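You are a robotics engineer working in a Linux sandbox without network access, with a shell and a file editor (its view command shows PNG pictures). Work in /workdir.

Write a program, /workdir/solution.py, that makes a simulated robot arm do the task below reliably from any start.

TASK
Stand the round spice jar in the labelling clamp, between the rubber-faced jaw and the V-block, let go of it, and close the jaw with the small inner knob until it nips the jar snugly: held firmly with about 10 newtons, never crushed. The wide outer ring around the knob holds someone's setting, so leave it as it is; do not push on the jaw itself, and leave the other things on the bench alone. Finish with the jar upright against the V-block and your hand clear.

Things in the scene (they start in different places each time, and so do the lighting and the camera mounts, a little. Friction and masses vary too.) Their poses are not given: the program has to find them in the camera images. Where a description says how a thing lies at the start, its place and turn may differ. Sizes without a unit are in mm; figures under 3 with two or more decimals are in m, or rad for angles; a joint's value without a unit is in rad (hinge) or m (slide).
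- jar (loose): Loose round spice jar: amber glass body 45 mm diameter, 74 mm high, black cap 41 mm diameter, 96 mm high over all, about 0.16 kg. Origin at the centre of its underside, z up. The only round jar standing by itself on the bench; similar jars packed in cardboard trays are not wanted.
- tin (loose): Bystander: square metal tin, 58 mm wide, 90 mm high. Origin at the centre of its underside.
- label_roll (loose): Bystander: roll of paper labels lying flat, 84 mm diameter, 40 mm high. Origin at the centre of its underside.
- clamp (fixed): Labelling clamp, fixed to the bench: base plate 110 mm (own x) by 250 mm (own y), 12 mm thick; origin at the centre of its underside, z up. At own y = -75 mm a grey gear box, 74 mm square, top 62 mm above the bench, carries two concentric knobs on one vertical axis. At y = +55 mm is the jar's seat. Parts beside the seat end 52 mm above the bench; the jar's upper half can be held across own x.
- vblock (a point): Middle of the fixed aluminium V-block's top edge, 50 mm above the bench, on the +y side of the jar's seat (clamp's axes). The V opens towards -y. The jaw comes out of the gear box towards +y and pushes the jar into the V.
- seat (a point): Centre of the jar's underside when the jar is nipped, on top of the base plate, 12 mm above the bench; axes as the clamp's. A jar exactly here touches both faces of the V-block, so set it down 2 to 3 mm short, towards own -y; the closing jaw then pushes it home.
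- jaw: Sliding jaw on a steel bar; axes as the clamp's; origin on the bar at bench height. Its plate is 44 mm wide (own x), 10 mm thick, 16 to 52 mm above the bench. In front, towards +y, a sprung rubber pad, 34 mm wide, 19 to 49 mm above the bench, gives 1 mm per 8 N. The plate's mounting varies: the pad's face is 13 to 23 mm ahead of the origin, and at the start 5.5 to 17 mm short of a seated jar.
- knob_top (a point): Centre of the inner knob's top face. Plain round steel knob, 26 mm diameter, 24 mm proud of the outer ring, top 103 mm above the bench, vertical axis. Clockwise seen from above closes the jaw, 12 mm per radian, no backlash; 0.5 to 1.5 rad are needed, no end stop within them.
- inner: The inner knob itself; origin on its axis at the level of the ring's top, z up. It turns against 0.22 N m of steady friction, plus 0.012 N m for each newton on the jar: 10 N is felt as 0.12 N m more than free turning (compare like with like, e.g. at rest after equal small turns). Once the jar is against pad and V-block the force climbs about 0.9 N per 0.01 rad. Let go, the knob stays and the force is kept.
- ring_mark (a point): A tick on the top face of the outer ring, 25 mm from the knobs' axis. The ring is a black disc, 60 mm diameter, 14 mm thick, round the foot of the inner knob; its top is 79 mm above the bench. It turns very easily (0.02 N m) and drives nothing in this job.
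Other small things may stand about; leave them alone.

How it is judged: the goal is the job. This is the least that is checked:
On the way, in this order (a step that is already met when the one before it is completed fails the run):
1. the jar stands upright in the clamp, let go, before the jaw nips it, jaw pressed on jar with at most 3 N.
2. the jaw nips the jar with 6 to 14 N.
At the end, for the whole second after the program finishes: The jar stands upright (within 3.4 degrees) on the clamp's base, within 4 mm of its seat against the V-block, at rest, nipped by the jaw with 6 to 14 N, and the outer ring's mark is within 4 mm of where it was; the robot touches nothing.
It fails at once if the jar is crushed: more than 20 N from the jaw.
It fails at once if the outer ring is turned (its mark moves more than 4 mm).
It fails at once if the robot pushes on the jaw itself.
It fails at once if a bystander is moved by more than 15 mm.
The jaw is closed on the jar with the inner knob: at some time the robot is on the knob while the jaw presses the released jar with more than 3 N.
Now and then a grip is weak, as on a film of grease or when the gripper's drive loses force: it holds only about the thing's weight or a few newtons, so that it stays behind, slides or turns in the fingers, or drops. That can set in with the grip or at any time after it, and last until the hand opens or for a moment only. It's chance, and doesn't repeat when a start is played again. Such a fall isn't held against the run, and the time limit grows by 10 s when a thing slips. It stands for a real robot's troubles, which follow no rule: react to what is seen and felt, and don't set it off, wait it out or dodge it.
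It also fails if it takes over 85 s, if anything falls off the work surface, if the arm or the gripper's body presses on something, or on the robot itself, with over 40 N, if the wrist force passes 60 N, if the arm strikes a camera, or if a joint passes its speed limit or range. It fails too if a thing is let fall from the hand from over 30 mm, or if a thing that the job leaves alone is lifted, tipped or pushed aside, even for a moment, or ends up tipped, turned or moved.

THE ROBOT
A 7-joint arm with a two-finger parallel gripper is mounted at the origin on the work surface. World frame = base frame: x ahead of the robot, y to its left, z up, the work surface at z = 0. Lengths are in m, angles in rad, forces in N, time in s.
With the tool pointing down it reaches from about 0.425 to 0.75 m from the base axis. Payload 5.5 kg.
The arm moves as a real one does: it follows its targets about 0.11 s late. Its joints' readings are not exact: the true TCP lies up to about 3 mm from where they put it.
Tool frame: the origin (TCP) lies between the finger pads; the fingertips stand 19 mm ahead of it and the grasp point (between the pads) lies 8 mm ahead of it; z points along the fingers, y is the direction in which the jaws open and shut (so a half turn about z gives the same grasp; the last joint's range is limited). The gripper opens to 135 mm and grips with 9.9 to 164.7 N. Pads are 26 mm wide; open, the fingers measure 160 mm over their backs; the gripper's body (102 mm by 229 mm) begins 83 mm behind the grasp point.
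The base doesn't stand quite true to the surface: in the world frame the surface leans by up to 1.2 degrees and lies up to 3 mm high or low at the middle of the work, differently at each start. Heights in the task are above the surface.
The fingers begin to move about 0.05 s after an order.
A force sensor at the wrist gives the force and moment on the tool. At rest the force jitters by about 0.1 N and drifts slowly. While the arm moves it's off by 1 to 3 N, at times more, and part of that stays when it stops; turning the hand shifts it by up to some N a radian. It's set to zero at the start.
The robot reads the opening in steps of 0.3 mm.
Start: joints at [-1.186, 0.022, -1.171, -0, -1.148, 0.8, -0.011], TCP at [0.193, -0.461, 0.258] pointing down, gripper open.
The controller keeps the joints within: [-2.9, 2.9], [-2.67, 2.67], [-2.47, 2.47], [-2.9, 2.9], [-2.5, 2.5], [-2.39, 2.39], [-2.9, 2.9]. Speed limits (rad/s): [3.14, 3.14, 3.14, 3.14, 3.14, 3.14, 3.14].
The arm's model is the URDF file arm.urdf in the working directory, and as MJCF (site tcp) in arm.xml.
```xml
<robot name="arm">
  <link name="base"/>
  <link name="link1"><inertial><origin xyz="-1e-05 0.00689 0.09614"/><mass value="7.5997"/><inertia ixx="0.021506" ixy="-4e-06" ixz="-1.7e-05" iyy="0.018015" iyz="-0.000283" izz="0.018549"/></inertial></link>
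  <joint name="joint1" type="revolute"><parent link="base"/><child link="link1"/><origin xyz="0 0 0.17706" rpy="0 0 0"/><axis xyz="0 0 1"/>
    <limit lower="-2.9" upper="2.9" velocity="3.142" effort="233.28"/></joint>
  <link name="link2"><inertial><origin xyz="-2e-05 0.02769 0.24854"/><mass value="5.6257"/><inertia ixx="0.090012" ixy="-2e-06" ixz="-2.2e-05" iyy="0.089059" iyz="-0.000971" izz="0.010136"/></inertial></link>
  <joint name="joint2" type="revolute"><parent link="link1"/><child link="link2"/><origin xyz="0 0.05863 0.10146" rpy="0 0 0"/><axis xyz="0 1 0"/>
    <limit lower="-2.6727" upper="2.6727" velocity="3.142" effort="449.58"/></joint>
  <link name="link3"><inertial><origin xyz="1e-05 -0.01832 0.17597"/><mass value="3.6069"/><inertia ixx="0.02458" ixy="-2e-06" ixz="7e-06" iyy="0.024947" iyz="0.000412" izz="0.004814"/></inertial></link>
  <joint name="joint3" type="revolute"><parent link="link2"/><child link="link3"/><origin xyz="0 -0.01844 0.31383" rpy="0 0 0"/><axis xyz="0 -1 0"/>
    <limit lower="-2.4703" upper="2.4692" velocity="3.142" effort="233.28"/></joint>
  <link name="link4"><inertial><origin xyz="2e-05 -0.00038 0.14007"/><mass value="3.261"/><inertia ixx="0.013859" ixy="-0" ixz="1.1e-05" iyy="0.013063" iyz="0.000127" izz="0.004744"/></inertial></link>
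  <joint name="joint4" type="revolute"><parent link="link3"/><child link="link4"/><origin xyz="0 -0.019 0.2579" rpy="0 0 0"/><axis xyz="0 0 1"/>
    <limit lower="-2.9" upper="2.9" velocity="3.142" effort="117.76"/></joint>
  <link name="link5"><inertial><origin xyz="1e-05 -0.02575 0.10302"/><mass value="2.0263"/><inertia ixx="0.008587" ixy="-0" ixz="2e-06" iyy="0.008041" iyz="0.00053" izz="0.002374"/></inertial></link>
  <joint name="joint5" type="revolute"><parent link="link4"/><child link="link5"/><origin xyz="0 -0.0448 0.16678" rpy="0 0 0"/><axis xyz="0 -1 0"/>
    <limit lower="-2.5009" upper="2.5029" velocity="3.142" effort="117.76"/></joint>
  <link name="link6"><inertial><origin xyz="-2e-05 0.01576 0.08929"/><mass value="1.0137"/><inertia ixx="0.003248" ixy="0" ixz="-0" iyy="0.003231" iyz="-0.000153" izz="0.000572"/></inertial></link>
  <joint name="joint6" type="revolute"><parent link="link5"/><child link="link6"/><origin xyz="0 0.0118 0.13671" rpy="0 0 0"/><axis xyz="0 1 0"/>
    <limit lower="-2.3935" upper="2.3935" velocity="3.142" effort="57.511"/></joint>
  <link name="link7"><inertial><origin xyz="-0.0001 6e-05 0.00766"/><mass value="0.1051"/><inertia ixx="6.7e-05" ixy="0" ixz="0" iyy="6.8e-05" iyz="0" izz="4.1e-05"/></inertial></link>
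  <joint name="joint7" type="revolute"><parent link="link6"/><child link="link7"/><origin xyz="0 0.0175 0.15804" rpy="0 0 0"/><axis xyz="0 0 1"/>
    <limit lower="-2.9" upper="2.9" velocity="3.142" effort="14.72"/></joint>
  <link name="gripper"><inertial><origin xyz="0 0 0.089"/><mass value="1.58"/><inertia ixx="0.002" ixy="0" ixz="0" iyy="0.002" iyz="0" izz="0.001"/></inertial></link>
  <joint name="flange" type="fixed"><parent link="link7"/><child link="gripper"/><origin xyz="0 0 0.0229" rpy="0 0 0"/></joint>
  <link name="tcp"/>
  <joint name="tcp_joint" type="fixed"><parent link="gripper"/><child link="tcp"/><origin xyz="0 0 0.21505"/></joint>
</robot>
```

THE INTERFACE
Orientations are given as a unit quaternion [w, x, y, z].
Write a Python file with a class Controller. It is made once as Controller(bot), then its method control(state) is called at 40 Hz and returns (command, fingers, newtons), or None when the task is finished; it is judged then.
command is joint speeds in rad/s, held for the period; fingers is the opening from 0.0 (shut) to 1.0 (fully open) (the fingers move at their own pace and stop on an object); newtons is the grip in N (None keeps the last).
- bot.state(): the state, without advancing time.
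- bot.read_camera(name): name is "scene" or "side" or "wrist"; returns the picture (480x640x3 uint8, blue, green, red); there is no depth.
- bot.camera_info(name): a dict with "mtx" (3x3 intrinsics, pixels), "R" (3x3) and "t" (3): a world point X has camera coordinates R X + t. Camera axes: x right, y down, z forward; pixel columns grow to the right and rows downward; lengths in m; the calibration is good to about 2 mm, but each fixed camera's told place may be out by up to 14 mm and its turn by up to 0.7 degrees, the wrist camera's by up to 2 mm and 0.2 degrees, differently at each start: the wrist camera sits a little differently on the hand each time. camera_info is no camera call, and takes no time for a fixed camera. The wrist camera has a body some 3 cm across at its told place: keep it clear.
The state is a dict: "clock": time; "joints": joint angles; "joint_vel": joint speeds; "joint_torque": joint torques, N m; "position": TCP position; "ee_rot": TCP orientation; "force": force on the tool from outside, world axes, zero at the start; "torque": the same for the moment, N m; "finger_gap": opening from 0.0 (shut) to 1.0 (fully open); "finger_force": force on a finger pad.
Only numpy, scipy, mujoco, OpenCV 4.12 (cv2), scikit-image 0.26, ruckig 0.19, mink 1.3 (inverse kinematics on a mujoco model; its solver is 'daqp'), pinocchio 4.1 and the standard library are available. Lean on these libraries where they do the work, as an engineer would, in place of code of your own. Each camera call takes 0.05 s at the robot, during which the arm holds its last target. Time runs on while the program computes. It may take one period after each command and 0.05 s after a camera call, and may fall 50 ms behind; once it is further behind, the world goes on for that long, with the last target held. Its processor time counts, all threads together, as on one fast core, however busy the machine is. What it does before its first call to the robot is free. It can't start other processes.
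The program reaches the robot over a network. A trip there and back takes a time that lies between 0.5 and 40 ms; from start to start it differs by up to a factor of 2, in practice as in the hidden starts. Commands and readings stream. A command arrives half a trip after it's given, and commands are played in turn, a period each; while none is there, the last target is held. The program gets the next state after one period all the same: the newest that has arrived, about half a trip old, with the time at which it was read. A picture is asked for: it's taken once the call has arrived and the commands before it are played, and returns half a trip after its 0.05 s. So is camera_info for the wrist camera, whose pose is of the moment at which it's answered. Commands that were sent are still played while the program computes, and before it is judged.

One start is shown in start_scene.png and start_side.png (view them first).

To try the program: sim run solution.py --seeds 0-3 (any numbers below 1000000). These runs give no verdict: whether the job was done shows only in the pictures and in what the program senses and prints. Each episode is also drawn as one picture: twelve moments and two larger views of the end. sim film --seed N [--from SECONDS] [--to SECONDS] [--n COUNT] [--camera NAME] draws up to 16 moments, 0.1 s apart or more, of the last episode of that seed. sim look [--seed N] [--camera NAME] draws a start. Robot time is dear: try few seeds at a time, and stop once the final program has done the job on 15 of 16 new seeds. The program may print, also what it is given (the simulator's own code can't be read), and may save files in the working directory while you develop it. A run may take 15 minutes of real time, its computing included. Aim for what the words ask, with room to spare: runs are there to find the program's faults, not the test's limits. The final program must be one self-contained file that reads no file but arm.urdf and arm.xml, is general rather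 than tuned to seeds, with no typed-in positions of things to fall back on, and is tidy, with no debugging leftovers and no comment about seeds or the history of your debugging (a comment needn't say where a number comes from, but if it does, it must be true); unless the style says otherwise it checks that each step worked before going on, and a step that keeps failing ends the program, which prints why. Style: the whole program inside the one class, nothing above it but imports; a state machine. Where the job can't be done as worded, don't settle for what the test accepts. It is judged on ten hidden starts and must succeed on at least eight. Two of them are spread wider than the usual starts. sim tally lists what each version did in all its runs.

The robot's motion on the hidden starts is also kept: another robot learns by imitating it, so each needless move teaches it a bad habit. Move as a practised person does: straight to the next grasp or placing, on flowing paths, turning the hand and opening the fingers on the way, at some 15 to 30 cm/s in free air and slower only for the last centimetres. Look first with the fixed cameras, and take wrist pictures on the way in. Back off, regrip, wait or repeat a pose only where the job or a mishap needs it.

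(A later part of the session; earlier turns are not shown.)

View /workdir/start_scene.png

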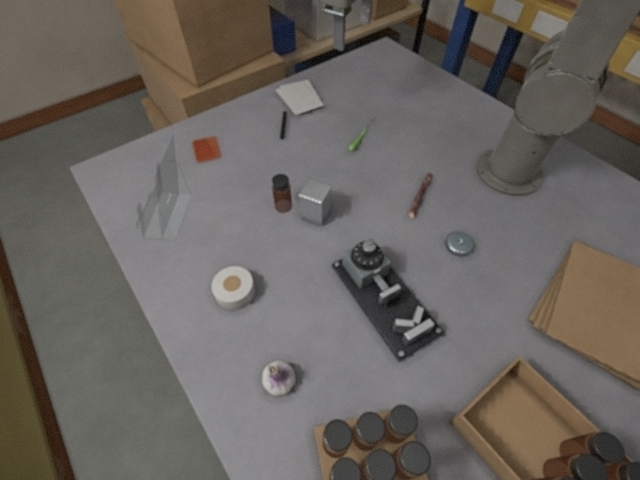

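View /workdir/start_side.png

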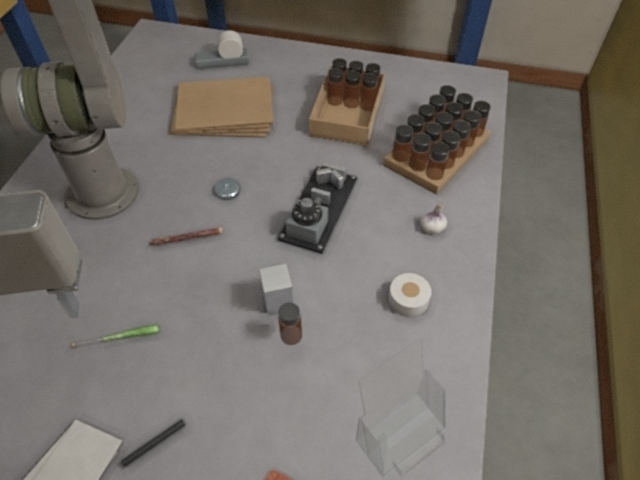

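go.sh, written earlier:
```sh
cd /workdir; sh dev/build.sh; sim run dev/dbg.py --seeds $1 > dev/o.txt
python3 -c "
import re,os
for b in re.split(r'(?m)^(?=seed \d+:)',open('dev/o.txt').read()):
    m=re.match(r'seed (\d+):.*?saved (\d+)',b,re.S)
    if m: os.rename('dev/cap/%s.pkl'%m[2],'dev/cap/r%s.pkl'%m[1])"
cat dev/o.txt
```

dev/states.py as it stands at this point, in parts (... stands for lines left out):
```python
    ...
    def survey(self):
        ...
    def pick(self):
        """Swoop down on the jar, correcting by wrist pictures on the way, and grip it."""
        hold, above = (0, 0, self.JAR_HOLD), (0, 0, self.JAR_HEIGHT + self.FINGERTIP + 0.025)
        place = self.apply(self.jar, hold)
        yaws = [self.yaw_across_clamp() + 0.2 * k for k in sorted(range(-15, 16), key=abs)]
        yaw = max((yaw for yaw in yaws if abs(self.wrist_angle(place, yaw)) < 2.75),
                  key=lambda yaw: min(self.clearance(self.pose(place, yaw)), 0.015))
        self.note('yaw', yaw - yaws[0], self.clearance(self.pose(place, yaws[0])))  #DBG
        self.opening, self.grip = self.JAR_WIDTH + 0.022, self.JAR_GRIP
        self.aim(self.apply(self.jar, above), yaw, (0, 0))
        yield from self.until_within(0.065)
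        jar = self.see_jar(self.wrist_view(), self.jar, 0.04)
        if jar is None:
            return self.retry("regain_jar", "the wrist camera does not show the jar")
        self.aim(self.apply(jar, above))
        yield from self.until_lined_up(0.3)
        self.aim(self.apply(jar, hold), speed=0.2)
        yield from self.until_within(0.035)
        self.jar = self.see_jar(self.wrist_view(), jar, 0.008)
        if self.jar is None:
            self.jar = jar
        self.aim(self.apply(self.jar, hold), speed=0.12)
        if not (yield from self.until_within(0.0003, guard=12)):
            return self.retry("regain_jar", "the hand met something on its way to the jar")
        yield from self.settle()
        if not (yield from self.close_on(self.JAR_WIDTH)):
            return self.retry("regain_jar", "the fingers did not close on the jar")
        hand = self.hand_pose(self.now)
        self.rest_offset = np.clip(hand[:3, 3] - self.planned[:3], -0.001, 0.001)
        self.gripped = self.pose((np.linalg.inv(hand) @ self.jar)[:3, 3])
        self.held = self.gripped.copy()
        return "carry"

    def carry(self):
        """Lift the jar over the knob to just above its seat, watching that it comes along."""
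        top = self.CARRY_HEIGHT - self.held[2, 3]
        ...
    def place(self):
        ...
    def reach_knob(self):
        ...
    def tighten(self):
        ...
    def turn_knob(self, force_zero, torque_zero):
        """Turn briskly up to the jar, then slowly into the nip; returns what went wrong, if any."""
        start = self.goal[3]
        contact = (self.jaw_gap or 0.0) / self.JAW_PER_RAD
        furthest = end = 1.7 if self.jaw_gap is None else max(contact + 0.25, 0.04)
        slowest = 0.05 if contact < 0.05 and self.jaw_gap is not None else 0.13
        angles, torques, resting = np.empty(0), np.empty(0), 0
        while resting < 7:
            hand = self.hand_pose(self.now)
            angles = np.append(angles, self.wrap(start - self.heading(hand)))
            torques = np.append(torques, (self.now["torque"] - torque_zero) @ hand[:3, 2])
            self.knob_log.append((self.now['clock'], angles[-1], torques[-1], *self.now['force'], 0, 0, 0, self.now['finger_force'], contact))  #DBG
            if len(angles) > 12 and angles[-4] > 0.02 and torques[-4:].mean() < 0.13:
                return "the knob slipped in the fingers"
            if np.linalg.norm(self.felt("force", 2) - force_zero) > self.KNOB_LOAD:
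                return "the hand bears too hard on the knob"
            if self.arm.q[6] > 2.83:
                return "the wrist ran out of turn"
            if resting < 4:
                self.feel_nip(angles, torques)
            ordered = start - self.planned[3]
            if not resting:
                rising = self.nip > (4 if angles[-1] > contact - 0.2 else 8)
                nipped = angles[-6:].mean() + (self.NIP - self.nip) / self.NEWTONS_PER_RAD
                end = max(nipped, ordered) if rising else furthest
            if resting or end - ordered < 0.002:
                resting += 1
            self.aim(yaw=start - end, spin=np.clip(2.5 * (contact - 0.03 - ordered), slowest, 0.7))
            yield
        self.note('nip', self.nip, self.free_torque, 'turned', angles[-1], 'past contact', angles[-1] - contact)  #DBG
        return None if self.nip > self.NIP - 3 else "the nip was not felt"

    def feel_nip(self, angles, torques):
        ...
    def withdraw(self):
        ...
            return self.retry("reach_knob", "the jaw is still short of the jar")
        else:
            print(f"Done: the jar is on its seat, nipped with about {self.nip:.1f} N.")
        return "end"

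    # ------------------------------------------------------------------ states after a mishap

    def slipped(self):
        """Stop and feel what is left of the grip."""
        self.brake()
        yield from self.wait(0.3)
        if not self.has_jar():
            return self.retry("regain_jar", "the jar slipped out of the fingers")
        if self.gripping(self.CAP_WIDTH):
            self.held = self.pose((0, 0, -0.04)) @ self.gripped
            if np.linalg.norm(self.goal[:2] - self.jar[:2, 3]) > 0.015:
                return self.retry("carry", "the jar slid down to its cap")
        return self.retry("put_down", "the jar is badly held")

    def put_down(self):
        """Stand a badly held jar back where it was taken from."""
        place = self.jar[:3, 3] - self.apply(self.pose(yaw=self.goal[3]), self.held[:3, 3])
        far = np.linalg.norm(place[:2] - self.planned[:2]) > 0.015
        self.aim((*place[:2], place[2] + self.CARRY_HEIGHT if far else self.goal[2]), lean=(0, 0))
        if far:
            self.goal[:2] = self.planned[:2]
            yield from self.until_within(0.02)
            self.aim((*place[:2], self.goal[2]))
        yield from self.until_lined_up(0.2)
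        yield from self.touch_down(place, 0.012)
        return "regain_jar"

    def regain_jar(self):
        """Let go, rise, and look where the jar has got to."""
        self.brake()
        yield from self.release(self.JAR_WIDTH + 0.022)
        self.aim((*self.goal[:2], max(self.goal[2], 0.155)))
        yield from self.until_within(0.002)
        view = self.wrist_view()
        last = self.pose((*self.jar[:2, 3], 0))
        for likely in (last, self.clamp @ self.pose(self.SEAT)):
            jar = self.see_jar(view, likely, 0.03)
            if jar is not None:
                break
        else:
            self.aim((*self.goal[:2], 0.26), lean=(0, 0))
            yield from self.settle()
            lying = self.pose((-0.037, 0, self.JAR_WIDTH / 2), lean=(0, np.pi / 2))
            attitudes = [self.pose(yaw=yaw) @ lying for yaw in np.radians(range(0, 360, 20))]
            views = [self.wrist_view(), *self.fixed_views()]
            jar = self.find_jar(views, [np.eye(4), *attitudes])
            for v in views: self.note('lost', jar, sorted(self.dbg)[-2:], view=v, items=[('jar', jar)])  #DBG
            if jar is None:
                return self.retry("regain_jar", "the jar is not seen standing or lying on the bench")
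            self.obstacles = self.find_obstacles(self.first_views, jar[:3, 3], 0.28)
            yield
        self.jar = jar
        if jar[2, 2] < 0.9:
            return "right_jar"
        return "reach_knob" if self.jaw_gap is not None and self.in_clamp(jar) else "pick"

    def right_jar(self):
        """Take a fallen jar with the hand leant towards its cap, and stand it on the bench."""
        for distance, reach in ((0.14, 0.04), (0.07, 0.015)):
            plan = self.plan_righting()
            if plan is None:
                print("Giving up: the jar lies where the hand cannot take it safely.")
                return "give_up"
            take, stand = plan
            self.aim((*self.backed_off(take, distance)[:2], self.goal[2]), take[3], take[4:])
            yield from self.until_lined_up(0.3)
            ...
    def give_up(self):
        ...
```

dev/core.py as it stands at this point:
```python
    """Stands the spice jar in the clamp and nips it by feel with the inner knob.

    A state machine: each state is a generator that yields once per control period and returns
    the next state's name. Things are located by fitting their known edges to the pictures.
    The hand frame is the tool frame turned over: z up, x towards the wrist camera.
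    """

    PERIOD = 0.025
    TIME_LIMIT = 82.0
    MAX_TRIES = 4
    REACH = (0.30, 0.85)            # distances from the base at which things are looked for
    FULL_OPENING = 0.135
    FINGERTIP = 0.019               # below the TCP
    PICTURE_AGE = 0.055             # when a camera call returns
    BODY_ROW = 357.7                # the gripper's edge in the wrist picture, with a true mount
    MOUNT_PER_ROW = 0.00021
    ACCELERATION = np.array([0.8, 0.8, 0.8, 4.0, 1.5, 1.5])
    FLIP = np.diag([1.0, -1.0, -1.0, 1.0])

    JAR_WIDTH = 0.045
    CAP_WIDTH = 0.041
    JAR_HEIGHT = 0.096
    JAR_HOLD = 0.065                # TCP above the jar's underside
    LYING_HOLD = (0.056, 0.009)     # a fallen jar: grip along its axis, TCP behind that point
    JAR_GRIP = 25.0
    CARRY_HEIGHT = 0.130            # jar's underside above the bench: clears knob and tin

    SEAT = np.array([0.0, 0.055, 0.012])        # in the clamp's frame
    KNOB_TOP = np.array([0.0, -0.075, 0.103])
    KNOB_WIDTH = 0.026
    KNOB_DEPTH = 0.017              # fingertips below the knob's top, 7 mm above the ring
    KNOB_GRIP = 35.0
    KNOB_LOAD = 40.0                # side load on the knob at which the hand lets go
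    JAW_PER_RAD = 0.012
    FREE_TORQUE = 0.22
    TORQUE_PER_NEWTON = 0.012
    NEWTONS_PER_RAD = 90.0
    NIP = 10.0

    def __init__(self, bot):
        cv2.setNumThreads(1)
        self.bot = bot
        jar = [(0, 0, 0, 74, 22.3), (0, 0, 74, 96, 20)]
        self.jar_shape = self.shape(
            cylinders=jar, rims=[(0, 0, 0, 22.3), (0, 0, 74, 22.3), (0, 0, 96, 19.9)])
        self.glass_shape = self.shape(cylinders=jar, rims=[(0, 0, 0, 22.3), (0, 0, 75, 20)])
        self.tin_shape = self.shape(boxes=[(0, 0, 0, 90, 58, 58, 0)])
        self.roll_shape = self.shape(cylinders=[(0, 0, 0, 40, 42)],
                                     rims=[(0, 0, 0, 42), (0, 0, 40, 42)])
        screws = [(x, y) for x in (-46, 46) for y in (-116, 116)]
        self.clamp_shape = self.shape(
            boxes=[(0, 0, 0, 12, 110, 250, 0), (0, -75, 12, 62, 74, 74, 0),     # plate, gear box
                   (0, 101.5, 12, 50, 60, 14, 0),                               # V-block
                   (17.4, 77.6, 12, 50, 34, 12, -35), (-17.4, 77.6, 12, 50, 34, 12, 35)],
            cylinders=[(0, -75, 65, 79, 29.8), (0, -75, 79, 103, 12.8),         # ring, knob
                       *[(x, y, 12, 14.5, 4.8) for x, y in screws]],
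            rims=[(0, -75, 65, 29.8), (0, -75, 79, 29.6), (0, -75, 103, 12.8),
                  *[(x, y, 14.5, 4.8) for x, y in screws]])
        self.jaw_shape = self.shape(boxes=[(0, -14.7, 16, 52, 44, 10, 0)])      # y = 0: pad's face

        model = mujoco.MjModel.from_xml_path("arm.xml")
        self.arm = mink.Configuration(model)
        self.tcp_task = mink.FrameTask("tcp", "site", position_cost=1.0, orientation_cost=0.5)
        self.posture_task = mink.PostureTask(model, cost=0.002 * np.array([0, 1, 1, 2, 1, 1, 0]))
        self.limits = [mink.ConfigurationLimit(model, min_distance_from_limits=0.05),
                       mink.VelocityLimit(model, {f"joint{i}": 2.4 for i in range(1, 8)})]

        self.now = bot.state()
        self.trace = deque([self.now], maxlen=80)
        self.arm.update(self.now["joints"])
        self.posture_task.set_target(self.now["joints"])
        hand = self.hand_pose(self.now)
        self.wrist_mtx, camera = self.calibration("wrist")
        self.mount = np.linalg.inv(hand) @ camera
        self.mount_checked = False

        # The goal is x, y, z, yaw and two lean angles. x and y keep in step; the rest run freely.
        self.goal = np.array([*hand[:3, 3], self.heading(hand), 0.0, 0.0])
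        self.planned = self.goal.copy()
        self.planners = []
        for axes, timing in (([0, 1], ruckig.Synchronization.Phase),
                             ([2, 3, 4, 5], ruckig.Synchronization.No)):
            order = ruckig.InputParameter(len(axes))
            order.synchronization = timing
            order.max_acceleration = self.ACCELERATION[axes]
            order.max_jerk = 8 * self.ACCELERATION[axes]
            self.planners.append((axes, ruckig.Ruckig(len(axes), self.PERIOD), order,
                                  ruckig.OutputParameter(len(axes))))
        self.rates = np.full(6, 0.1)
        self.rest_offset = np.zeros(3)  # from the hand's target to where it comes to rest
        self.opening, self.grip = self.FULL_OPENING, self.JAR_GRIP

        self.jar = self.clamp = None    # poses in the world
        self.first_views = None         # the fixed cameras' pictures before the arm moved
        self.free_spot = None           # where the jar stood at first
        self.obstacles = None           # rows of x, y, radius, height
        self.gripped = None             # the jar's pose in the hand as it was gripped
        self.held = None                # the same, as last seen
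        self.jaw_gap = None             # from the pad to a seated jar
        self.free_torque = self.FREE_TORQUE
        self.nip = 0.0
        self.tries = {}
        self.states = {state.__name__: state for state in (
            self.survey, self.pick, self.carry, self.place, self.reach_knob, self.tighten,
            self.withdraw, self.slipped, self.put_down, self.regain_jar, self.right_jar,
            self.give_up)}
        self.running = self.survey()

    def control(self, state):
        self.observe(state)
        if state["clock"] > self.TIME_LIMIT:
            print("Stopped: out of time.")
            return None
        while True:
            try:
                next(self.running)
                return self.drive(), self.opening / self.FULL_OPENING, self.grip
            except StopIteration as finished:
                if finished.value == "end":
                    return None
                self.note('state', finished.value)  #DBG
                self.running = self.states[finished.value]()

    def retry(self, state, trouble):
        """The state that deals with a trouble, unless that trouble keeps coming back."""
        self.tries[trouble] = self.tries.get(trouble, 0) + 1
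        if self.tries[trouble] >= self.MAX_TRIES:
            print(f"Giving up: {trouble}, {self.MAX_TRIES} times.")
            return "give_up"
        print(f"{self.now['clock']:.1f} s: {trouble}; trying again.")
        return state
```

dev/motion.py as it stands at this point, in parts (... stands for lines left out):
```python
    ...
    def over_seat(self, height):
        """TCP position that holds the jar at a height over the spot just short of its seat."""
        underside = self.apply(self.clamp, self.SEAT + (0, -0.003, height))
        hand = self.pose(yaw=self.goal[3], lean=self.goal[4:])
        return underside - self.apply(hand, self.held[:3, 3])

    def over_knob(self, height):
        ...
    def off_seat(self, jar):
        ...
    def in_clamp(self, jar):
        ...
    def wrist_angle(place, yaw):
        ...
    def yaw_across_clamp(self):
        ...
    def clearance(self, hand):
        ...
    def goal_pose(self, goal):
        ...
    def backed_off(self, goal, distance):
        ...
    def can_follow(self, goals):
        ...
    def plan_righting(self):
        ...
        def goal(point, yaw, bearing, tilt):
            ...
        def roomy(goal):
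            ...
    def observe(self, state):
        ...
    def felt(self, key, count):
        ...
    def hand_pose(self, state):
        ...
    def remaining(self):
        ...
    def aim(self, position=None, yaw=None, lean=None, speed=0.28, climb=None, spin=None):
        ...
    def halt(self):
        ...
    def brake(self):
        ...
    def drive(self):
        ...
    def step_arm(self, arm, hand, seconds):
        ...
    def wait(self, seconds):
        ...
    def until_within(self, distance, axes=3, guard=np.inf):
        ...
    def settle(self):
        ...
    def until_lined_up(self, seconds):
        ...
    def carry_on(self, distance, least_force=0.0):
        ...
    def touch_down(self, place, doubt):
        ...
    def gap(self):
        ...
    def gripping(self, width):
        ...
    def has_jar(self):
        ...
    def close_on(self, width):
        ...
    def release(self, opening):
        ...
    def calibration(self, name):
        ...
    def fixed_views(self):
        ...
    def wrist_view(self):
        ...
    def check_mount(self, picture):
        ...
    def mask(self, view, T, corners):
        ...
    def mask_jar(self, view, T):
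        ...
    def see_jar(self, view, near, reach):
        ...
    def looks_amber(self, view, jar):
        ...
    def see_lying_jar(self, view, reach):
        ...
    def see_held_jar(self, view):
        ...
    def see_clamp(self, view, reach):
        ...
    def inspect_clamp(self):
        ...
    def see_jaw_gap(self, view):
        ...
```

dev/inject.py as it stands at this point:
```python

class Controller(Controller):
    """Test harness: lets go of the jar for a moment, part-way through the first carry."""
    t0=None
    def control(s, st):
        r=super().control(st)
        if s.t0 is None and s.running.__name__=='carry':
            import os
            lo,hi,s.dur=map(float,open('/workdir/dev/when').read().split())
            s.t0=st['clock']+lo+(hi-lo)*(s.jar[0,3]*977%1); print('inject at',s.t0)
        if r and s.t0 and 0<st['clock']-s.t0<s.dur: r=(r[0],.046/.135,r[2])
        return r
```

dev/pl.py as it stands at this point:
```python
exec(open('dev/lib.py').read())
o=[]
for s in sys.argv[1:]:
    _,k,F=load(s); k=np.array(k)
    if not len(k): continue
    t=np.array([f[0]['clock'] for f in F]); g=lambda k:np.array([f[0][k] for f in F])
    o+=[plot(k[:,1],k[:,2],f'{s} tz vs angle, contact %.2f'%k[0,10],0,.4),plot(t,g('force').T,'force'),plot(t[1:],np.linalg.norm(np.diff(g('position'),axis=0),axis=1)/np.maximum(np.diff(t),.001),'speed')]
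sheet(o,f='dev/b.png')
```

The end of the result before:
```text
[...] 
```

```bash
cd /workdir; python3 - <<'E'
exec(open('dev/ed.py').read())
f='dev/states.py'
sub(f,"Swoop down on the jar, correcting by wrist pictures on the way, and grip it.","Swoop to just above the jar, correcting by a wrist picture on the way.")
between(f,"        self.aim(self.apply(jar, above))","        if not (yield from self.until_within(0.0003, guard=12))",'''        self.jar = jar
        self.aim(self.apply(jar, above))
        yield from self.until_lined_up(0.35)
        return "grip_jar"

    def grip_jar(self):
        """Go down around the jar, with a last look at it, and close the fingers."""
        hold = (0, 0, self.JAR_HOLD)
        self.aim(self.apply(self.jar, hold), speed=0.2)
        yield from self.until_within(0.035)
        jar = self.see_jar(self.wrist_view(), self.jar, 0.008)
        if jar is None:
            return self.retry("regain_jar", "the jar is not between the fingers")
        self.jar = jar
        self.aim(self.apply(jar, hold), speed=0.12)
''')
sub(f,'''        hold, above = (0, 0, self.JAR_HOLD), (0, 0, self.JAR_HEIGHT + self.FINGERTIP + 0.025)
        place = self.apply(self.jar, hold)
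''','''        above = (0, 0, self.JAR_HEIGHT + self.FINGERTIP + 0.025)
        place = self.apply(self.jar, (0, 0, self.JAR_HOLD))
''')
sub(f,"def pick(","def reach_jar("); sub(f,'"pick"','"reach_jar"')
between(f,"    def slipped","    def regain_jar",'''    def slipped(self):
        """Stop, and feel and see what is left of the hold on the jar."""
        self.brake()
        yield from self.settle()
        yield from self.wait(0.1)
        seen = self.has_jar() and self.see_held_jar(self.wrist_view())
        if not self.has_jar():
            return self.retry("regain_jar", "the jar slipped out of the fingers")
        if seen and np.linalg.norm(self.goal[:2] - self.jar[:2, 3]) > 0.015:
            return self.retry("carry", "the jar slid in the fingers")
        return self.retry("put_down", "the jar is badly held")

    def put_down(self):
        """Stand a badly held jar back where it was taken from, if it has left, and let go."""
        place = self.jar[:3, 3] - self.apply(self.pose(yaw=self.goal[3]), self.held[:3, 3])
        if np.linalg.norm(place[:2] - self.goal[:2]) > 0.015:
            self.aim((*self.goal[:2], place[2] + self.CARRY_HEIGHT + 0.03))
            yield from self.until_within(0.03)
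            self.aim((*place[:2], self.goal[2]), lean=(0, 0))
            yield from self.until_lined_up(0.2)
        if self.goal[2] > place[2] + 0.005:
            yield from self.touch_down(place, 0.009)
        yield from self.release(self.JAR_WIDTH + 0.022)
        return "grip_jar"

''')
sub(f,"end = max(nipped, ordered) if","end = max(nipped + self.KNOB_TRAIL, ordered) if")
f='dev/core.py'
sub(f,"    JAW_PER_RAD","    KNOB_TRAIL = 0.007              # how far short of its target a slow turn ends\n    JAW_PER_RAD")
between(f,"            self.survey, self.pick","        self.running",'''            self.survey, self.reach_jar, self.grip_jar, self.carry, self.place, self.reach_knob,
            self.tighten, self.withdraw,
            self.slipped, self.put_down, self.regain_jar, self.right_jar, self.give_up)}
''')
f='dev/motion.py'
sub(f,"return underside - self.apply(hand, self.held[:3, 3])","return underside - self.apply(hand, self.held[:3, 3]) - self.rest_offset * (1, 1, 0)")
E
cat > dev/inject.py <<'E'

class Controller(Controller):
    """Test harness: loosens the fingers at chosen moments; ends with a look from the pre-turn pose."""
    t0=None; fault=None; first=None
    def tighten(s):
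        if s.first is None: s.first=s.goal[3]
        return (yield from super().tighten())
    def withdraw(s):
        r=yield from super().withdraw()
        if r=='end' and s.fault[4]:
            s.aim(yaw=s.first); yield from s.settle(); s.aim(s.over_knob(.025)); yield from s.settle(); print('same pose'); s.inspect_clamp()
        return r
    def control(s, st):
        r=super().control(st)
        if s.fault is None:
            T=eval(open('/workdir/dev/when').read()); s.fault=T[min(T,key=lambda k:np.hypot(*(s.jar[:2,3]-k)))]; print(s.fault)
        state,delay,dur,gap,_=s.fault
        if s.t0 is None and s.running.__name__==state: s.t0=st['clock']+delay
        if r and s.t0 and 0<st['clock']-s.t0<dur: r=(r[0],max(r[1],gap/.135),r[2])
        return r
    def observe(s,st):
        if s.fault and s.fault[1]==0.05 and s.t0 and 0.12<st['clock']-s.t0<s.fault[2] and s.opening<.04: st=dict(st,finger_force=5.)
        super().observe(st)
E
echo "{(.5365,-.27):('carry',0.05,1.2,.0455,1),(.457,-.2):('carry',1.2,.11,.046,1),(.645,-.222):('tighten',1.2,.5,.028,1),(.616,-.251):('place',0.1,.4,.047,0)}" > dev/when
EXTRA=dev/inject.py sh dev/go.sh 10-13 | grep -v -e amber -e drawn -e ' clamp <' -e 'mount'
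```

```text
seed 10: ran (18.84 s, 0.45 s of it while the program computed)
  peaks (forces smoothed over 0.04 s; joint_speed as a share of its limit): {'wrist_N': 28.64, 'joint_speed': 0.49}
  printed:
    ('carry', 0.05, 1.2, 0.0455, 1)
    0.53 state reach_jar
    0.53 yaw 0.6 0.0033
    2.03 jar <[ 538.8 -287.    -0.1] y0.000 l[0.003 0.002]> 0.955 [-0.0101 -0.3629 -0.0121]
    2.18 state grip_jar
    2.74 jar <[ 538.8 -285.7    0.9] y0.000 l[0.001 0.009]> 0.9464 [-0.0105 -0.3617 -0.0111]
    3.42 state carry
    3.57 state slipped
    3.93 held <[  0.9   1.7 -66.1] y0.000 l[0.004 0.055]> 0.475 0.0
    3.93 held <[  1.    1.8 -78.6] y0.000 l[0.005 0.003]> 0.7778 0.008
    3.9 s: the jar is badly held; trying again.
    3.93 state put_down
    4.08 state grip_jar
    4.14 jar <[ 539.2 -286.3   -0.7] y0.000 l[0.002 0.011]> 0.9623 [-0.01   -0.3621 -0.0127]
    4.92 state carry
    6.75 held <[  0.6   0.7 -66.3] y0.000 l[ 0.007 -0.016]> 1.0 0.0
    6.75 jaw 0.0091 1.0
    7.44 held <[  0.6   0.6 -66.4] y-0.000 l[ 0.008 -0.018]> 1.0 0.0
    7.44 state place
    8.42 touch 0.0015 [-0.6177  0.3961  2.2958]
    8.57 state reach_knob
    9.88 jaw 0.0076 0.8
    9.88 jar <[657.7  40.2  13.3] y-0.337 l[0.016 0.011]> 0.8316 [-0.0015 -0.0018  0.0014]
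    10.47 state tighten
    10.80 pinch [ 0.2548 -0.085   1.3566] [-4.0049  0.8748  8.0001]
    14.62 nip 9.5671 0.231 turned 0.8296 past contact 0.1971
    14.78 state withdraw
    15.62 jaw -0.0017 1.0
    15.62 jar <[657.6  43.2  12.6] y-0.321 l[0.015 0.011]> 0.8304 [-0.0002  0.0003 -0.0001]
    Done: the jar is on its seat, nipped with about 9.6 N.
    same pose
    17.48 jaw -0.0023 0.8
    17.48 jar <[658.   42.5  13.6] y-0.336 l[0.018 0.011]> 0.7935 [-0.0019  0.0007  0.002 ]
    saved 1799217702805127776
seed 11: ran (54.18 s, 7.3 s of it while the program computed)
  peaks (forces smoothed over 0.04 s; joint_speed as a share of its limit): {'wrist_N': 39.45, 'joint_speed': 0.51}
  printed:
    ('carry', 1.2, 0.11, 0.046, 1)
    0.53 state reach_jar
    0.53 yaw 0.0 0.1018
    1.93 jar <[ 462.5 -196.7  -10.5] y0.000 l[ 0.    -0.007]> 0.8426 [-0.0515 -0.3291 -0.0225]
    2.03 state grip_jar
    2.48 jar <[ 457.7 -198.6   -9.8] y-0.000 l[-0.007 -0.007]> 0.8929 [-0.055  -0.3329 -0.0218]
    3.27 state carry
    4.72 state slipped
    5.3 s: the jar slipped out of the fingers; trying again.
    5.33 state regain_jar
    5.58 jar <[ 427.7 -228.6    0. ] y0.000 l[-0.  0.]> 0.0 [-0.0695 -0.3728 -0.012 ]
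    5.58 jar <[649.7 101.    9.3] y-0.436 l[ 0. -0.]> 0.3968 [-0.0077  0.0198 -0.0027]
    6.39 lost <[ 355.5 -106.2   22.5] y-1.396 l[1.547 0.273]> [(0.49, [0.36, -0.14]), (0.49, [0.36, -0.12])]
    6.39 lost <[ 355.5 -106.2   22.5] y-1.396 l[1.547 0.273]> [(0.49, [0.36, -0.14]), (0.49, [0.36, -0.12])]
    6.39 lost <[ 355.5 -106.2   22.5] y-1.396 l[1.547 0.273]> [(0.49, [0.36, -0.14]), (0.49, [0.36, -0.12])]
    9.87 state right_jar
    12.30 lying <[ 305.3 -115.8   24.1] y-1.147 l[1.432 0.646]> 0.1842
    12.3 s: the fallen jar is not where it was; trying again.
    12.30 state regain_jar
    12.78 jar <[ 327.2 -106.9    0. ] y0.000 l[ 0. -0.]> 0.1724 [-0.2121 -0.3049 -0.012 ]
    12.78 jar <[662.8  48.6  12.3] y-0.436 l[0. 0.]> 0.7328 [ 0.0263 -0.0222  0.0003]
    14.62 lost <[ 249.  -117.8   22.5] y-1.396 l[1.547 0.273]> [(0.48, [0.78, -0.14]), (0.61, [0.26, -0.15])]
    14.62 lost <[ 249.  -117.8   22.5] y-1.396 l[1.547 0.273]> [(0.48, [0.78, -0.14]), (0.61, [0.26, -0.15])]
    14.62 lost <[ 249.  -117.8   22.5] y-1.396 l[1.547 0.273]> [(0.48, [0.78, -0.14]), (0.61, [0.26, -0.15])]
    18.23 state right_jar
    20.57 lying <[ 256.6 -107.8   14. ] y-1.493 l[1.567 0.122]> 0.931
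    21.73 lying <[ 256.6 -108.6   14.7] y-1.497 l[1.567 0.116]> 0.8879
    27.48 touch 0.0014 [0.4797 1.0907 4.7783]
    29.41 state reach_jar
    29.41 yaw 0.0 0.1745
    29.47 jar <[ 264.9 -162.5   -8.8] y0.000 l[-0.004 -0.007]> 0.9107 [-0.245  -0.3817 -0.0208]
    29.49 state grip_jar
    30.02 jar <[ 265.1 -162.6   -8.9] y-0.000 l[-0.006 -0.009]> 0.8929 [-0.2447 -0.3817 -0.0209]
    30.75 state carry
    32.92 held <[ -0.   -0.9 -65.5] y-0.000 l[-0.009 -0.01 ]> 0.9722 0.0
    32.92 jaw 0.0106 0.65
    33.63 held <[ -0.   -0.3 -65.4] y0.000 l[-0.007 -0.01 ]> 0.9444 0.0
    33.63 state place
    34.11 touch 0.035 [-3.2027 -6.286  16.4805]
    34.1 s: the jar caught on the clamp; trying again.
    34.11 state carry
    34.54 held <[  0.   -0.9 -65.6] y-0.000 l[-0.004 -0.026]> 0.4474 0.0
    34.54 held <[  0.   -1.4 -72.9] y-0.000 l[-0.005  0.006]> 0.5 0.008
    34.54 held <[ -0.2  -1.2 -75.7] y-0.000 l[-0.003  0.003]> 0.381 0.016
    34.54 held <[ -0.3  -1.1 -76.4] y0.000 l[-0.003  0.001]> 0.381 0.024
    34.54 held <[ -0.2  -1.1 -76.2] y-0.000 l[-0.003 -0.   ]> 0.381 0.032
    34.54 held <[   0.3   -2.9 -108. ] y-0.000 l[0.004 0.017]> 0.2097 0.04
    34.54 held <[   0.2   -2.7 -115.4] y-0.000 l[0.003 0.012]> 0.125 0.048
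    34.54 state slipped
    35.20 held <[  0.   -1.  -65.6] y0.000 l[-0.001 -0.028]> 0.4737 0.0
    35.20 held <[  0.1  -1.6 -73.1] y0.000 l[-0.004  0.004]> 0.4419 0.008
    35.20 held <[ -0.1  -1.5 -77.8] y0.000 l[-0.003  0.002]> 0.2857 0.016
    35.20 held <[ -0.2  -1.4 -80.1] y-0.000 l[-0.003  0.002]> 0.3256 0.024
    35.20 held <[ -0.2  -1.4 -80.9] y-0.000 l[-0.003  0.002]> 0.3256 0.032
    35.20 held <[   0.3   -2.7 -107.9] y0.000 l[0.003 0.016]> 0.1935 0.04
    35.20 held <[   0.2   -2.4 -115. ] y-0.000 l[0.002 0.01 ]> 0.1406 0.048
    35.2 s: the jar is badly held; trying again.
    35.20 state put_down
    38.98 touch -0.0003 [-0.2499  1.0395  2.8696]
    39.12 state grip_jar
    39.19 jar <[ 267.7 -163.7   -7.3] y-0.000 l[-0.008 -0.01 ]> 0.9239 [-0.2433 -0.3854 -0.0131]
    39.79 state carry
    41.95 held <[  0.6  -0.5 -64.5] y-0.000 l[-0.007 -0.007]> 1.0 0.0
    42.68 held <[  0.7  -0.2 -64.6] y0.000 l[-0.006 -0.007]> 0.9722 0.0
    42.68 state place
    43.91 touch -0.0001 [-1.235   0.      2.4089]
    44.06 state reach_knob
    45.47 jaw 0.0105 1.0
    45.47 jar <[651.3  83.4   9.1] y-0.430 l[-0.005 -0.013]> 0.6321 [ 0.0007 -0.0005  0.0008]
    46.02 state tighten
    46.34 pinch [ 0.9775 -0.0176  1.1014] [-2.8543  0.6736  5.1166]
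    49.82 nip 9.6187 0.2366 turned 0.986 past contact 0.1144
    49.97 state withdraw
    50.81 jaw -0.0015 1.0
    50.81 jar <[650.6  84.4   9.1] y-0.432 l[ 0.    -0.016]> 0.8273 [-0.0002  0.0003  0.0006]
    Done: the jar is on its seat, nipped with about 9.6 N.
    same pose
    52.77 jaw -0.0016 1.0
    52.77 jar <[651.1  84.1   8.8] y-0.431 l[-0.001 -0.015]> 0.9083 [ 0.0002 -0.      0.0008]
    saved 1799217735261522840
seed 12: ran (21.17 s, 0.47 s of it while the program computed)
  peaks (forces smoothed over 0.04 s; joint_speed as a share of its limit): {'wrist_N': 9.38, 'joint_speed': 0.53}
  printed:
    ('tighten', 1.2, 0.5, 0.028, 1)
    0.50 state reach_jar
    0.50 yaw 0.0 0.0696
    2.43 jar <[ 650.5 -225.3    3.2] y0.000 l[-0.002 -0.007]> 0.8288 [ 0.1338 -0.3286 -0.0088]
    2.53 state grip_jar
    3.07 jar <[ 650.8 -225.3    3.3] y-0.000 l[-0.004 -0.011]> 0.9091 [ 0.1341 -0.3285 -0.0087]
    3.79 state carry
    5.58 held <[  0.1   0.4 -66. ] y0.000 l[-0.005 -0.004]> 1.0 0.0
    5.58 jaw 0.0166 1.0
    6.34 held <[  0.1  -0.5 -66. ] y-0.000 l[-0.008 -0.004]> 1.0 0.0
    6.34 state place
    7.49 touch 0.0004 [-1.4413 -0.1339  2.5811]
    7.64 state reach_knob
    9.31 jaw 0.0139 1.0
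    9.31 jar <[622.1 128.5  11.9] y-0.295 l[-0.006 -0.008]> 0.8545 [-0.0008 -0.0002  0.001 ]
    9.86 state tighten
    10.18 pinch [0.6635 0.0736 1.1673] [-2.1578  4.4999  5.9258]
    11.4 s: the knob slipped in the fingers; trying again.
    11.36 state reach_knob
    12.24 jaw 0.0077 1.0
    12.24 jar <[622.7 128.4  12.3] y-0.299 l[-0.006 -0.008]> 0.9091 [-0.0007 -0.      0.0015]
    12.79 state tighten
    13.12 pinch [0.9333 0.1981 1.9915] [-2.932   5.5449  1.4435]
    16.82 nip 8.6534 0.2493 turned 0.8389 past contact 0.1966
    16.97 state withdraw
    17.80 jaw -0.0016 1.0
    17.80 jar <[623.9 129.6  12.9] y-0.297 l[-0.004 -0.012]> 0.8868 [-0.0003  0.0002  0.0006]
    Done: the jar is on its seat, nipped with about 8.7 N.
    same pose
    19.81 jaw -0.0012 1.0
    19.81 jar <[623.2 129.6  12.4] y-0.296 l[-0.002 -0.011]> 0.8304 [ 0.0001  0.0003 -0.0006]
    saved 1799217704626293600
seed 13: stopped at 7.08 s: the force at the wrist passed 60 N (7.08 s, 0.37 s of it while the program computed)
  peaks (forces smoothed over 0.04 s; joint_speed as a share of its limit): {'wrist_N': 65.43, 'joint_speed': 0.28}
  printed:
    ('place', 0.1, 0.4, 0.047, 0)
    0.51 state reach_jar
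    0.51 yaw 0.0 0.0933
    2.29 jar <[ 627.2 -251.7    0.1] y0.000 l[ 0.005 -0.002]> 0.9821 [ 0.1326 -0.4284 -0.0119]
    2.44 state grip_jar
    2.93 jar <[ 627.4 -250.9   -0.7] y0.000 l[0.004 0.006]> 0.9273 [ 0.1326 -0.4276 -0.0127]
    3.66 state carry
    5.80 held <[  0.   -0.2 -65.5] y-0.000 l[ 0.009 -0.013]> 1.0 0.0
    5.80 jaw 0.0117 1.0
    6.48 held <[  0.1   0.5 -65.6] y-0.000 l[ 0.008 -0.013]> 1.0 0.0
    6.48 state place
    7.06 touch 0.0266 [-7.5526  0.5389 45.6902]
4 run
```

```bash
cd /workdir; python3 - <<'E'
exec(open('dev/lib.py').read())
np.set_printoptions(precision=1,linewidth=200)
o=[]
for s in (4,5,6,7,8,9,10,11,12):
    N,k,F=load(s); C=[n for n in N if n[0]=='clamp']; H={n[1]:n for n in N if n[0]=='held'}
    ref=[n for n in C if n[1] not in H][0]; c.clamp=ref[7][0][1]; j=[n for n in N if n[0]=='jar' and n[1]==ref[1]][0]
    print(s,'lean',c.lean(c.clamp)*1e3,'jar seen',c.off_seat(j[7][0][1])*1e3)
    for n in [n for n in C if n[1] in H][1::2]:
        T=n[7][0][1]; h=H[n[1]]; held=np.linalg.inv(h[6])@h[7][0][1]; v=view(h)
        a=np.linalg.inv(h[6])@c.fit(c.amber_view(v),c.glass_shape,h[7][0][1],[.005,.002,.0001,.01,.05,0],(4,2))[0]
        b=np.linalg.inv(h[6])@c.fit(v,c.jar_shape,h[7][0][1],[.005,.002,.0001,.01,.05,0],(3,2))[0]
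        print('    V top vs later',(c.apply(np.linalg.inv(c.clamp)@T,(0,.08,.05))-(0,.08,.05))*1e3,'seat',c.off_seat(T@c.pose(c.SEAT))*1e3,'lean',c.lean(T)*1e3,'held',held[:3,3]*1e3,'free amber x %.1f l%.3f lum x %.1f l%.3f'%(a[0,3]*1e3,c.lean(a)[1],b[0,3]*1e3,c.lean(b)[1]),'table l%.3f'%c.lean(np.linalg.inv(h[6])@c.clamp)[1])
        if s>10: o.append(draw(v,n[7]+h[7],k=4)[440:1400,940:1600])
sheet(o)
E
```

View /workdir/dev/a.png

```text
4 lean [ 3.3 12.8] jar seen [ 0.6 -1.6  0.5]
    V top vs later [-1.5 -0.2 -1.3] seat [-1.3 -0.4 -1.1] lean [-5.1 10.1] held [ -0.2   0.5 -65.7] free amber x -0.2 l-0.003 lum x -0.4 l0.007 table l0.002
5 lean [19.9  2.1] jar seen [ 0.8 -1.8 -1.1]
    V top vs later [-2.   0.3 -0.9] seat [-1.8  0.  -0.7] lean [12.3  0.7] held [  0.7   0.2 -64.7] free amber x 0.8 l-0.023 lum x 0.8 l-0.021 table l-0.018
6 lean [ 8.1 14.2] jar seen [ 1.5 -1.5  1.1]
    V top vs later [-0.4  0.3 -1.5] seat [-0.4 -0.1 -1.3] lean [-1.  12.1] held [ -0.2   0.7 -65.5] free amber x -0.2 l-0.015 lum x -0.6 l-0.002 table l-0.006
7 lean [ 19.9 -15.2] jar seen [ 2.2 -2.3  0.9]
    V top vs later [-0.1 -0.2 -0.5] seat [-0.5 -0.5 -0.3] lean [13.3 -6.9] held [  1.3  -0.1 -65.7] free amber x 1.4 l-0.028 lum x 1.3 l-0.018 table l-0.023
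8 lean [0.  3.4] jar seen [ 1.2 -1.2  0.5]
    V top vs later [-1.8  0.8 -0.3] seat [-1.8  0.6 -0.2] lean [-5.5  2. ] held [  0.3   0.2 -64.8] free amber x 0.4 l-0.011 lum x 0.1 l-0.001 table l-0.001
9 lean [-0.7 13.1] jar seen [ 0.9 -0.9 -0.7]
    V top vs later [-1.5  1.1 -0.5] seat [-1.4  1.1 -0.5] lean [ 0.6 11.9] held [ -0.2   0.6 -64.3] free amber x -0.2 l-0.007 lum x -0.4 l0.003 table l-0.003
10 lean [15.4 14.6] jar seen [-1.5 -1.8  1.4]
    V top vs later [-3.9  0.3 -1.3] seat [-3.3 -0.  -1.1] lean [ 6.1 13.4] held [  0.6   0.6 -66.4] free amber x 0.7 l-0.019 lum x 0.5 l-0.010 table l-0.010
11 lean [ -2.1 -13.6] jar seen [ 0.7 -0.5  0.8]
    V top vs later [-1.1  0.4 -1.8] seat [-1.3  0.1 -1.6] lean [-8.1 -7.6] held [ -0.   -0.3 -65.4] free amber x -0.1 l-0.009 lum x -0.2 l-0.003 table l-0.003
    V top vs later [-1.5 -0.2 -1.9] seat [-1.5 -0.6 -1.7] lean [-9.7 -9.9] held [  0.7  -0.2 -64.6] free amber x 0.7 l-0.008 lum x 0.6 l-0.001 table l-0.002
12 lean [-4.1 -6.2] jar seen [-0.8 -0.2  1. ]
    V top vs later [-0.9  0.9 -0.2] seat [-0.7  0.8 -0.1] lean [ -8.4 -10.4] held [  0.1  -0.5 -66. ] free amber x 0.2 l-0.004 lum x 0.1 l-0.001 table l0.002
```

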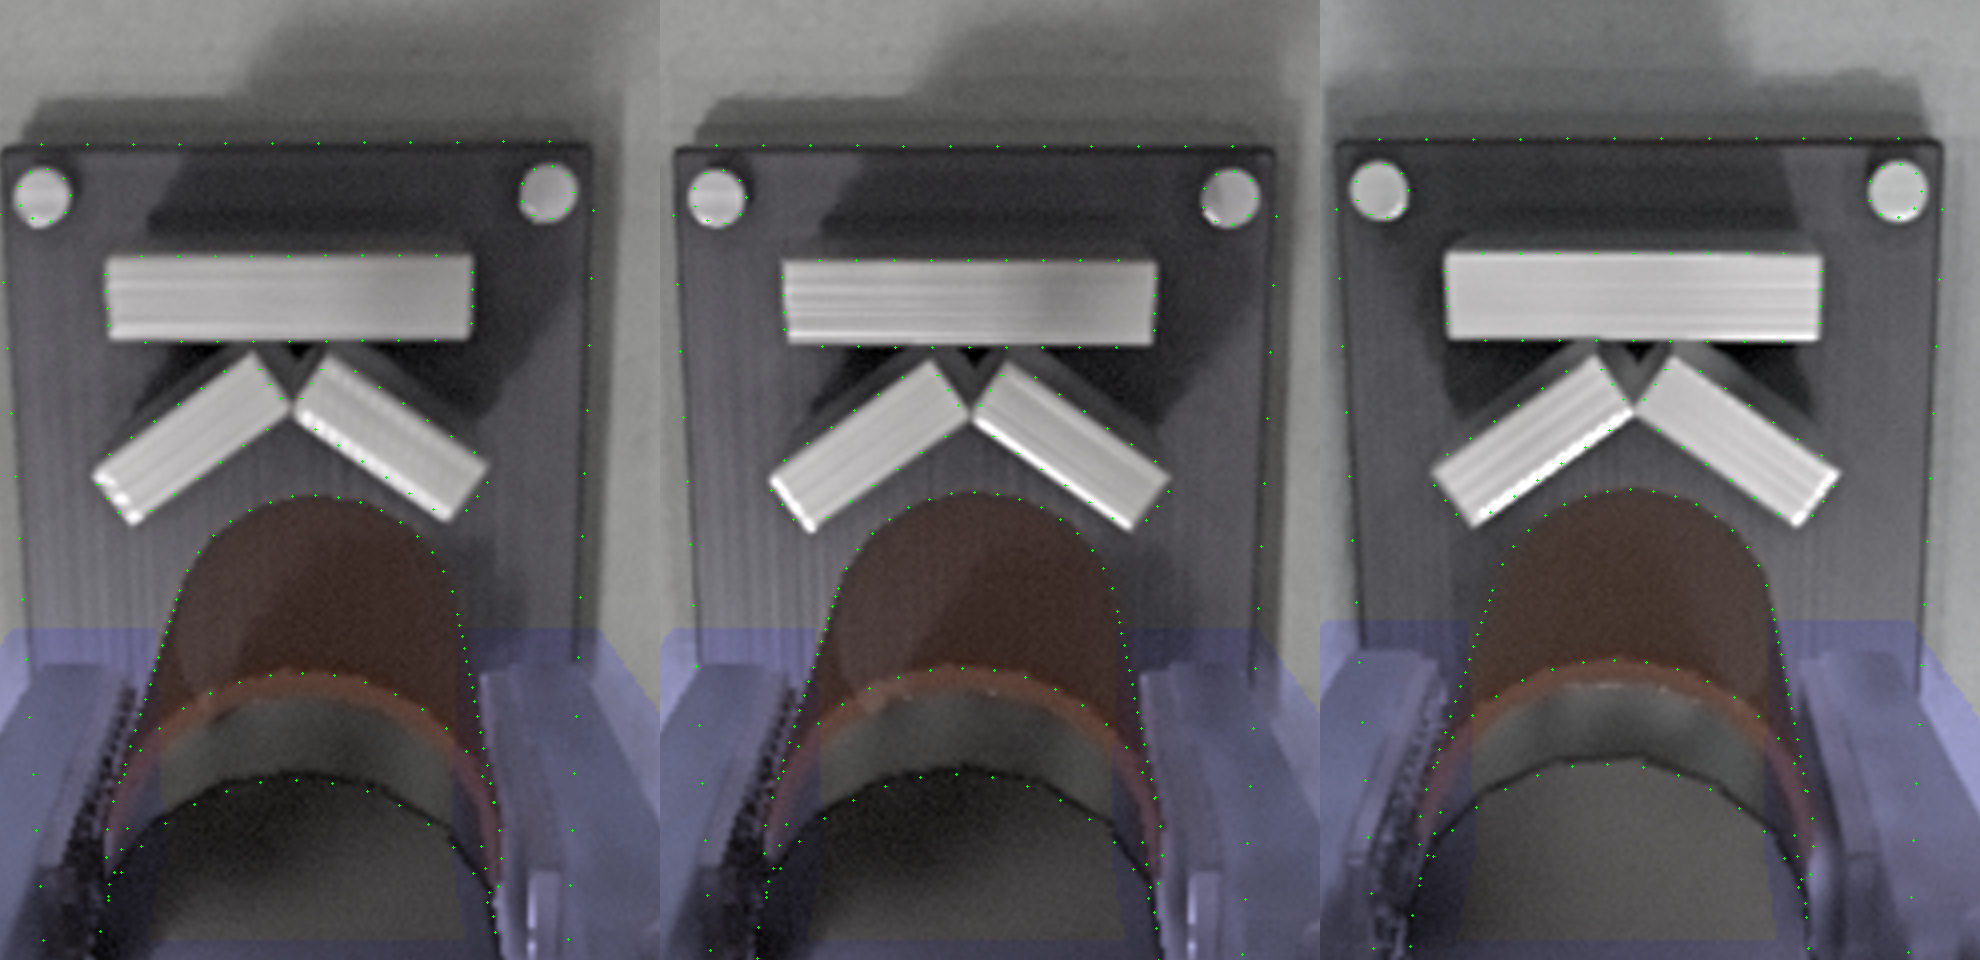

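```bash
cd /workdir; python3 - <<'E'
exec(open('dev/lib.py').read())
np.set_printoptions(precision=1,linewidth=200)
for s,i in ((11,1),(11,3),(12,1),(8,1)):
    N,k,F=load(s); H={n[1]:n for n in N if n[0]=='held'}; n=[n for n in N if n[0]=='clamp' and n[1] in H][i]; h=H[n[1]]; held=np.linalg.inv(h[6])@h[7][0][1]; c.clamp=n[7][0][1]; print(s,c.off_seat(h[7][0][1])*1e3)
    for f in [f for f in F if -.3<f[0]['clock']-n[1]<(1.5 if s==12 else .7)][::3]:
        print('  %.2f'%(f[0]['clock']-n[1]),c.off_seat(c.goal_pose(f[1])@held)*1e3,c.off_seat(c.hand_pose(f[0])@held)*1e3,c.clamp[:3,:3].T@f[0]['force'])
E
```

```text
11 [ 4.4 -2.4 64. ]
  -0.29 [ 1.8 -2.7 73.1] [ -5.  -23.9  97.3] [-0.4  1.1 -0.4]
  -0.22 [ 3.1  0.9 62.5] [ -2.4 -15.6  83.5] [ 1.   2.3 -2.6]
  -0.14 [ 3.1  1.3 56.4] [-0.4 -8.9 71.4] [-1.5  1.4 -4.8]
  -0.07 [ 3.1  1.3 54.3] [ 4.2 -2.7 64.7] [ 0.7 -0.2 -1.6]
  0.08 [ 2.4  0.5 54.1] [ 4.8  0.2 58. ] [-0.7 -0.3 -2.5]
  0.15 [ 0.5 -1.3 53.2] [ 4.3  0.6 56.5] [-0.6 -0.4 -1.2]
  0.23 [-0.5 -2.5 48.8] [ 3.3  0.1 53.1] [ 0.4 -0.5 -0.1]
  0.30 [-0.2 -3.  41. ] [ 1.9 -0.7 48.8] [-0.9  0.2 -1. ]
  0.38 [-0.2 -2.9 32. ] [ 1.  -1.2 44. ] [-0.5 -0.8 -0.6]
  0.45 [-0.3 -2.9 23. ] [ 0.1 -1.7 37. ] [ 0.2 -1.3 -2.4]
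  0.52 [-0.4 -1.7 34.6] [-0.1 -2.  32.4] [ -2.7 -15.8  42.8]
  0.60 [-0.4 -1.7 37.8] [ 0.2 -1.8 32.3] [ 5.1 -9.2 24.6]
  0.68 [-0.3 -1.7 45.3] [ 0.5 -1.5 32.7] [ 1.6 -2.9  6.2]
11 [ 1.4 -1.4 60.6]
  -0.28 [ 0.4 -2.7 67.2] [ -7.8 -17.1  95.1] [ 1.6  0.9 -1.3]
  -0.21 [ 0.6 -1.5 56.8] [ -5.6 -10.1  81.7] [-1.5  0.9 -5. ]
  -0.13 [ 0.6 -1.5 50.8] [ 0.  -3.4 70.8] [ 1.8  0.2 -3. ]
  -0.06 [ 0.5 -1.5 49. ] [ 1.4 -1.4 60.9] [ 0.3 -0.6 -2.9]
  0.07 [-0.1 -2.1 50. ] [ 0.8 -1.5 52.4] [-0.9 -0.6 -2.2]
  0.15 [-0.6 -2.7 51.6] [ 0.8 -1.5 51.3] [-0.1  0.1 -1.7]
  0.22 [-0.7 -2.7 51.3] [ 0.5 -1.6 50.6] [-0.4 -0.2 -1.5]
  0.30 [-0.7 -2.7 46.9] [ 0.3 -1.8 50.3] [ 0.  -0.4 -1.2]
  0.38 [-0.8 -2.7 39. ] [ 0.3 -1.7 48.7] [-1.   0.1 -0.5]
  0.45 [-0.9 -2.6 30. ] [ 0.1 -1.9 44. ] [-0.1  0.1 -1.8]
  0.52 [-1.1 -2.6 21. ] [-0.8 -2.3 37.2] [-0.4 -0.3 -1.2]
  0.60 [-1.2 -2.6 12.1] [-1.6 -2.7 29.8] [-1.1 -0.8 -0.8]
  0.67 [-1.3 -2.5  4.9] [-1.1 -2.3 22. ] [-0.4 -1.3 -0.4]
12 [-0.1 -2.5 57.6]
  -0.29 [ 1.2 -3.6 68.5] [  5.5 -16.5  98.6] [-0.3  1.8 -1.1]
  -0.22 [ 0.4 -2.2 57.9] [ 2.9 -8.1 83.3] [-1.3 -0.1 -0.6]
  -0.14 [ 0.2 -2.1 51.8] [ 0.8 -3.8 69. ] [-2.   1.2 -2.2]
  -0.07 [ 0.2 -2.1 49.7] [-0.1 -2.6 58.5] [-1.8  0.4 -3.1]
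  0.07 [-0.2 -2.7 50.5] [ 0.1 -2.3 51.2] [ 0.1  0.  -2.4]
  0.15 [-0.4 -3.2 51.8] [ 0.4 -2.1 50.8] [ 0.1  0.1 -1.9]
  0.22 [-0.4 -3.2 51. ] [ 0.4 -2.1 50.8] [-0.2 -0.  -1.7]
  0.30 [-0.5 -3.2 46. ] [ 0.4 -2.1 50.8] [-0.2 -0.  -1.7]
  0.38 [-0.6 -3.2 37.8] [ 0.5 -2.  49.3] [-0.2  0.1  0.7]
  0.45 [-0.7 -3.1 28.8] [ 0.1 -2.1 44.3] [-0.3  1.1 -0.6]
  0.52 [-0.8 -3.1 19.8] [-0.8 -2.6 37.2] [-1.3 -0.2 -0.1]
  0.60 [-0.9 -3.  11. ] [-0.9 -2.5 28.4] [-0.2  1.  -1.2]
  0.67 [-1.  -3.   4.2] [-0.8 -2.4 19.2] [ 0.1  0.4 -1.5]
  0.75 [-1.  -3.   1.4] [-1.  -2.3 10.6] [ 0.7  0.7 -2.2]
  0.82 [-1. -3.  1.] [-1.2 -2.4  4.6] [-1.6 -0.5 -3.1]
  0.90 [-1.  -3.   0.6] [-1.2 -2.4  2.1] [-0.9 -0.1 -1.8]
  0.97 [-1.  -3.  -0.2] [-0.9 -2.2  1.6] [-1.   0.1 -1.3]
  1.05 [-1.  -3.  -0.9] [-0.7 -2.1  1.2] [-0.5 -0.2 -0.8]
  1.12 [-1.  -3.  -1.7] [-0.7 -2.1  0.5] [-0.4 -0.2 -1.2]
  1.20 [-1.8 -2.1 -0.4] [-0.6 -2.   0.4] [-2.7 -1.1 10.9]
  1.27 [-1.8 -2.1 -0.4] [-0.7 -2.1  0.3] [-0.5  0.3  0.8]
  1.35 [-1.8 -2.1  0. ] [-0.8 -2.1  0.2] [-0.5 -0.3  0.5]
  1.42 [-1.7 -2.1  3.2] [-0.7 -2.1  0.2] [-0.5 -0.2  0.4]
8 [ 1.6 -3.  64.7]
  -0.29 [ 0.1 -8.6 73.8] [ -7.8 -28.6 105.1] [-2.   0.3 -1.8]
  -0.22 [ 1.7 -3.1 62.6] [ -3.3 -16.9  92.3] [-0.7  1.  -2.2]
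  -0.14 [ 2.3 -1.4 55.7] [ 0.2 -8.1 77.8] [ 2.1  2.8 -2.8]
  -0.07 [ 2.3 -1.3 53.1] [ 1.5 -3.3 65.9] [ 0.6  1.5 -3.7]
  0.07 [ 1.4 -2.  52.8] [ 2.  -1.4 55.9] [-0.6  0.1 -2.8]
  0.15 [ 0.1 -3.1 52.1] [ 2.1 -1.4 54.5] [ 0.7 -0.3 -1.6]
  0.22 [-0.2 -3.2 48.5] [ 1.2 -1.4 52.5] [ 0.1  0.7 -1.6]
  0.30 [-0.1 -3.2 41. ] [-0.1 -1.5 49.6] [-0.2  0.8 -1.2]
  0.38 [-0.1 -3.2 32.1] [-1.1 -1.6 44.9] [ 0.9  1.3 -1.2]
  0.45 [-0.1 -3.1 23.1] [-0.5 -1.5 38.5] [ 0.1 -0.3 -1.6]
  0.52 [-0.  -3.1 14.1] [ 0.5 -1.4 31.3] [ 0.4 -0.2 -1.4]
  0.60 [-0.  -3.   6.3] [ 0.9 -1.5 23.5] [ 0.  -0.4 -1.5]
  0.67 [-0. -3.  2.] [ 1.1 -1.9 14.6] [ 0.2  1.  -2. ]
```

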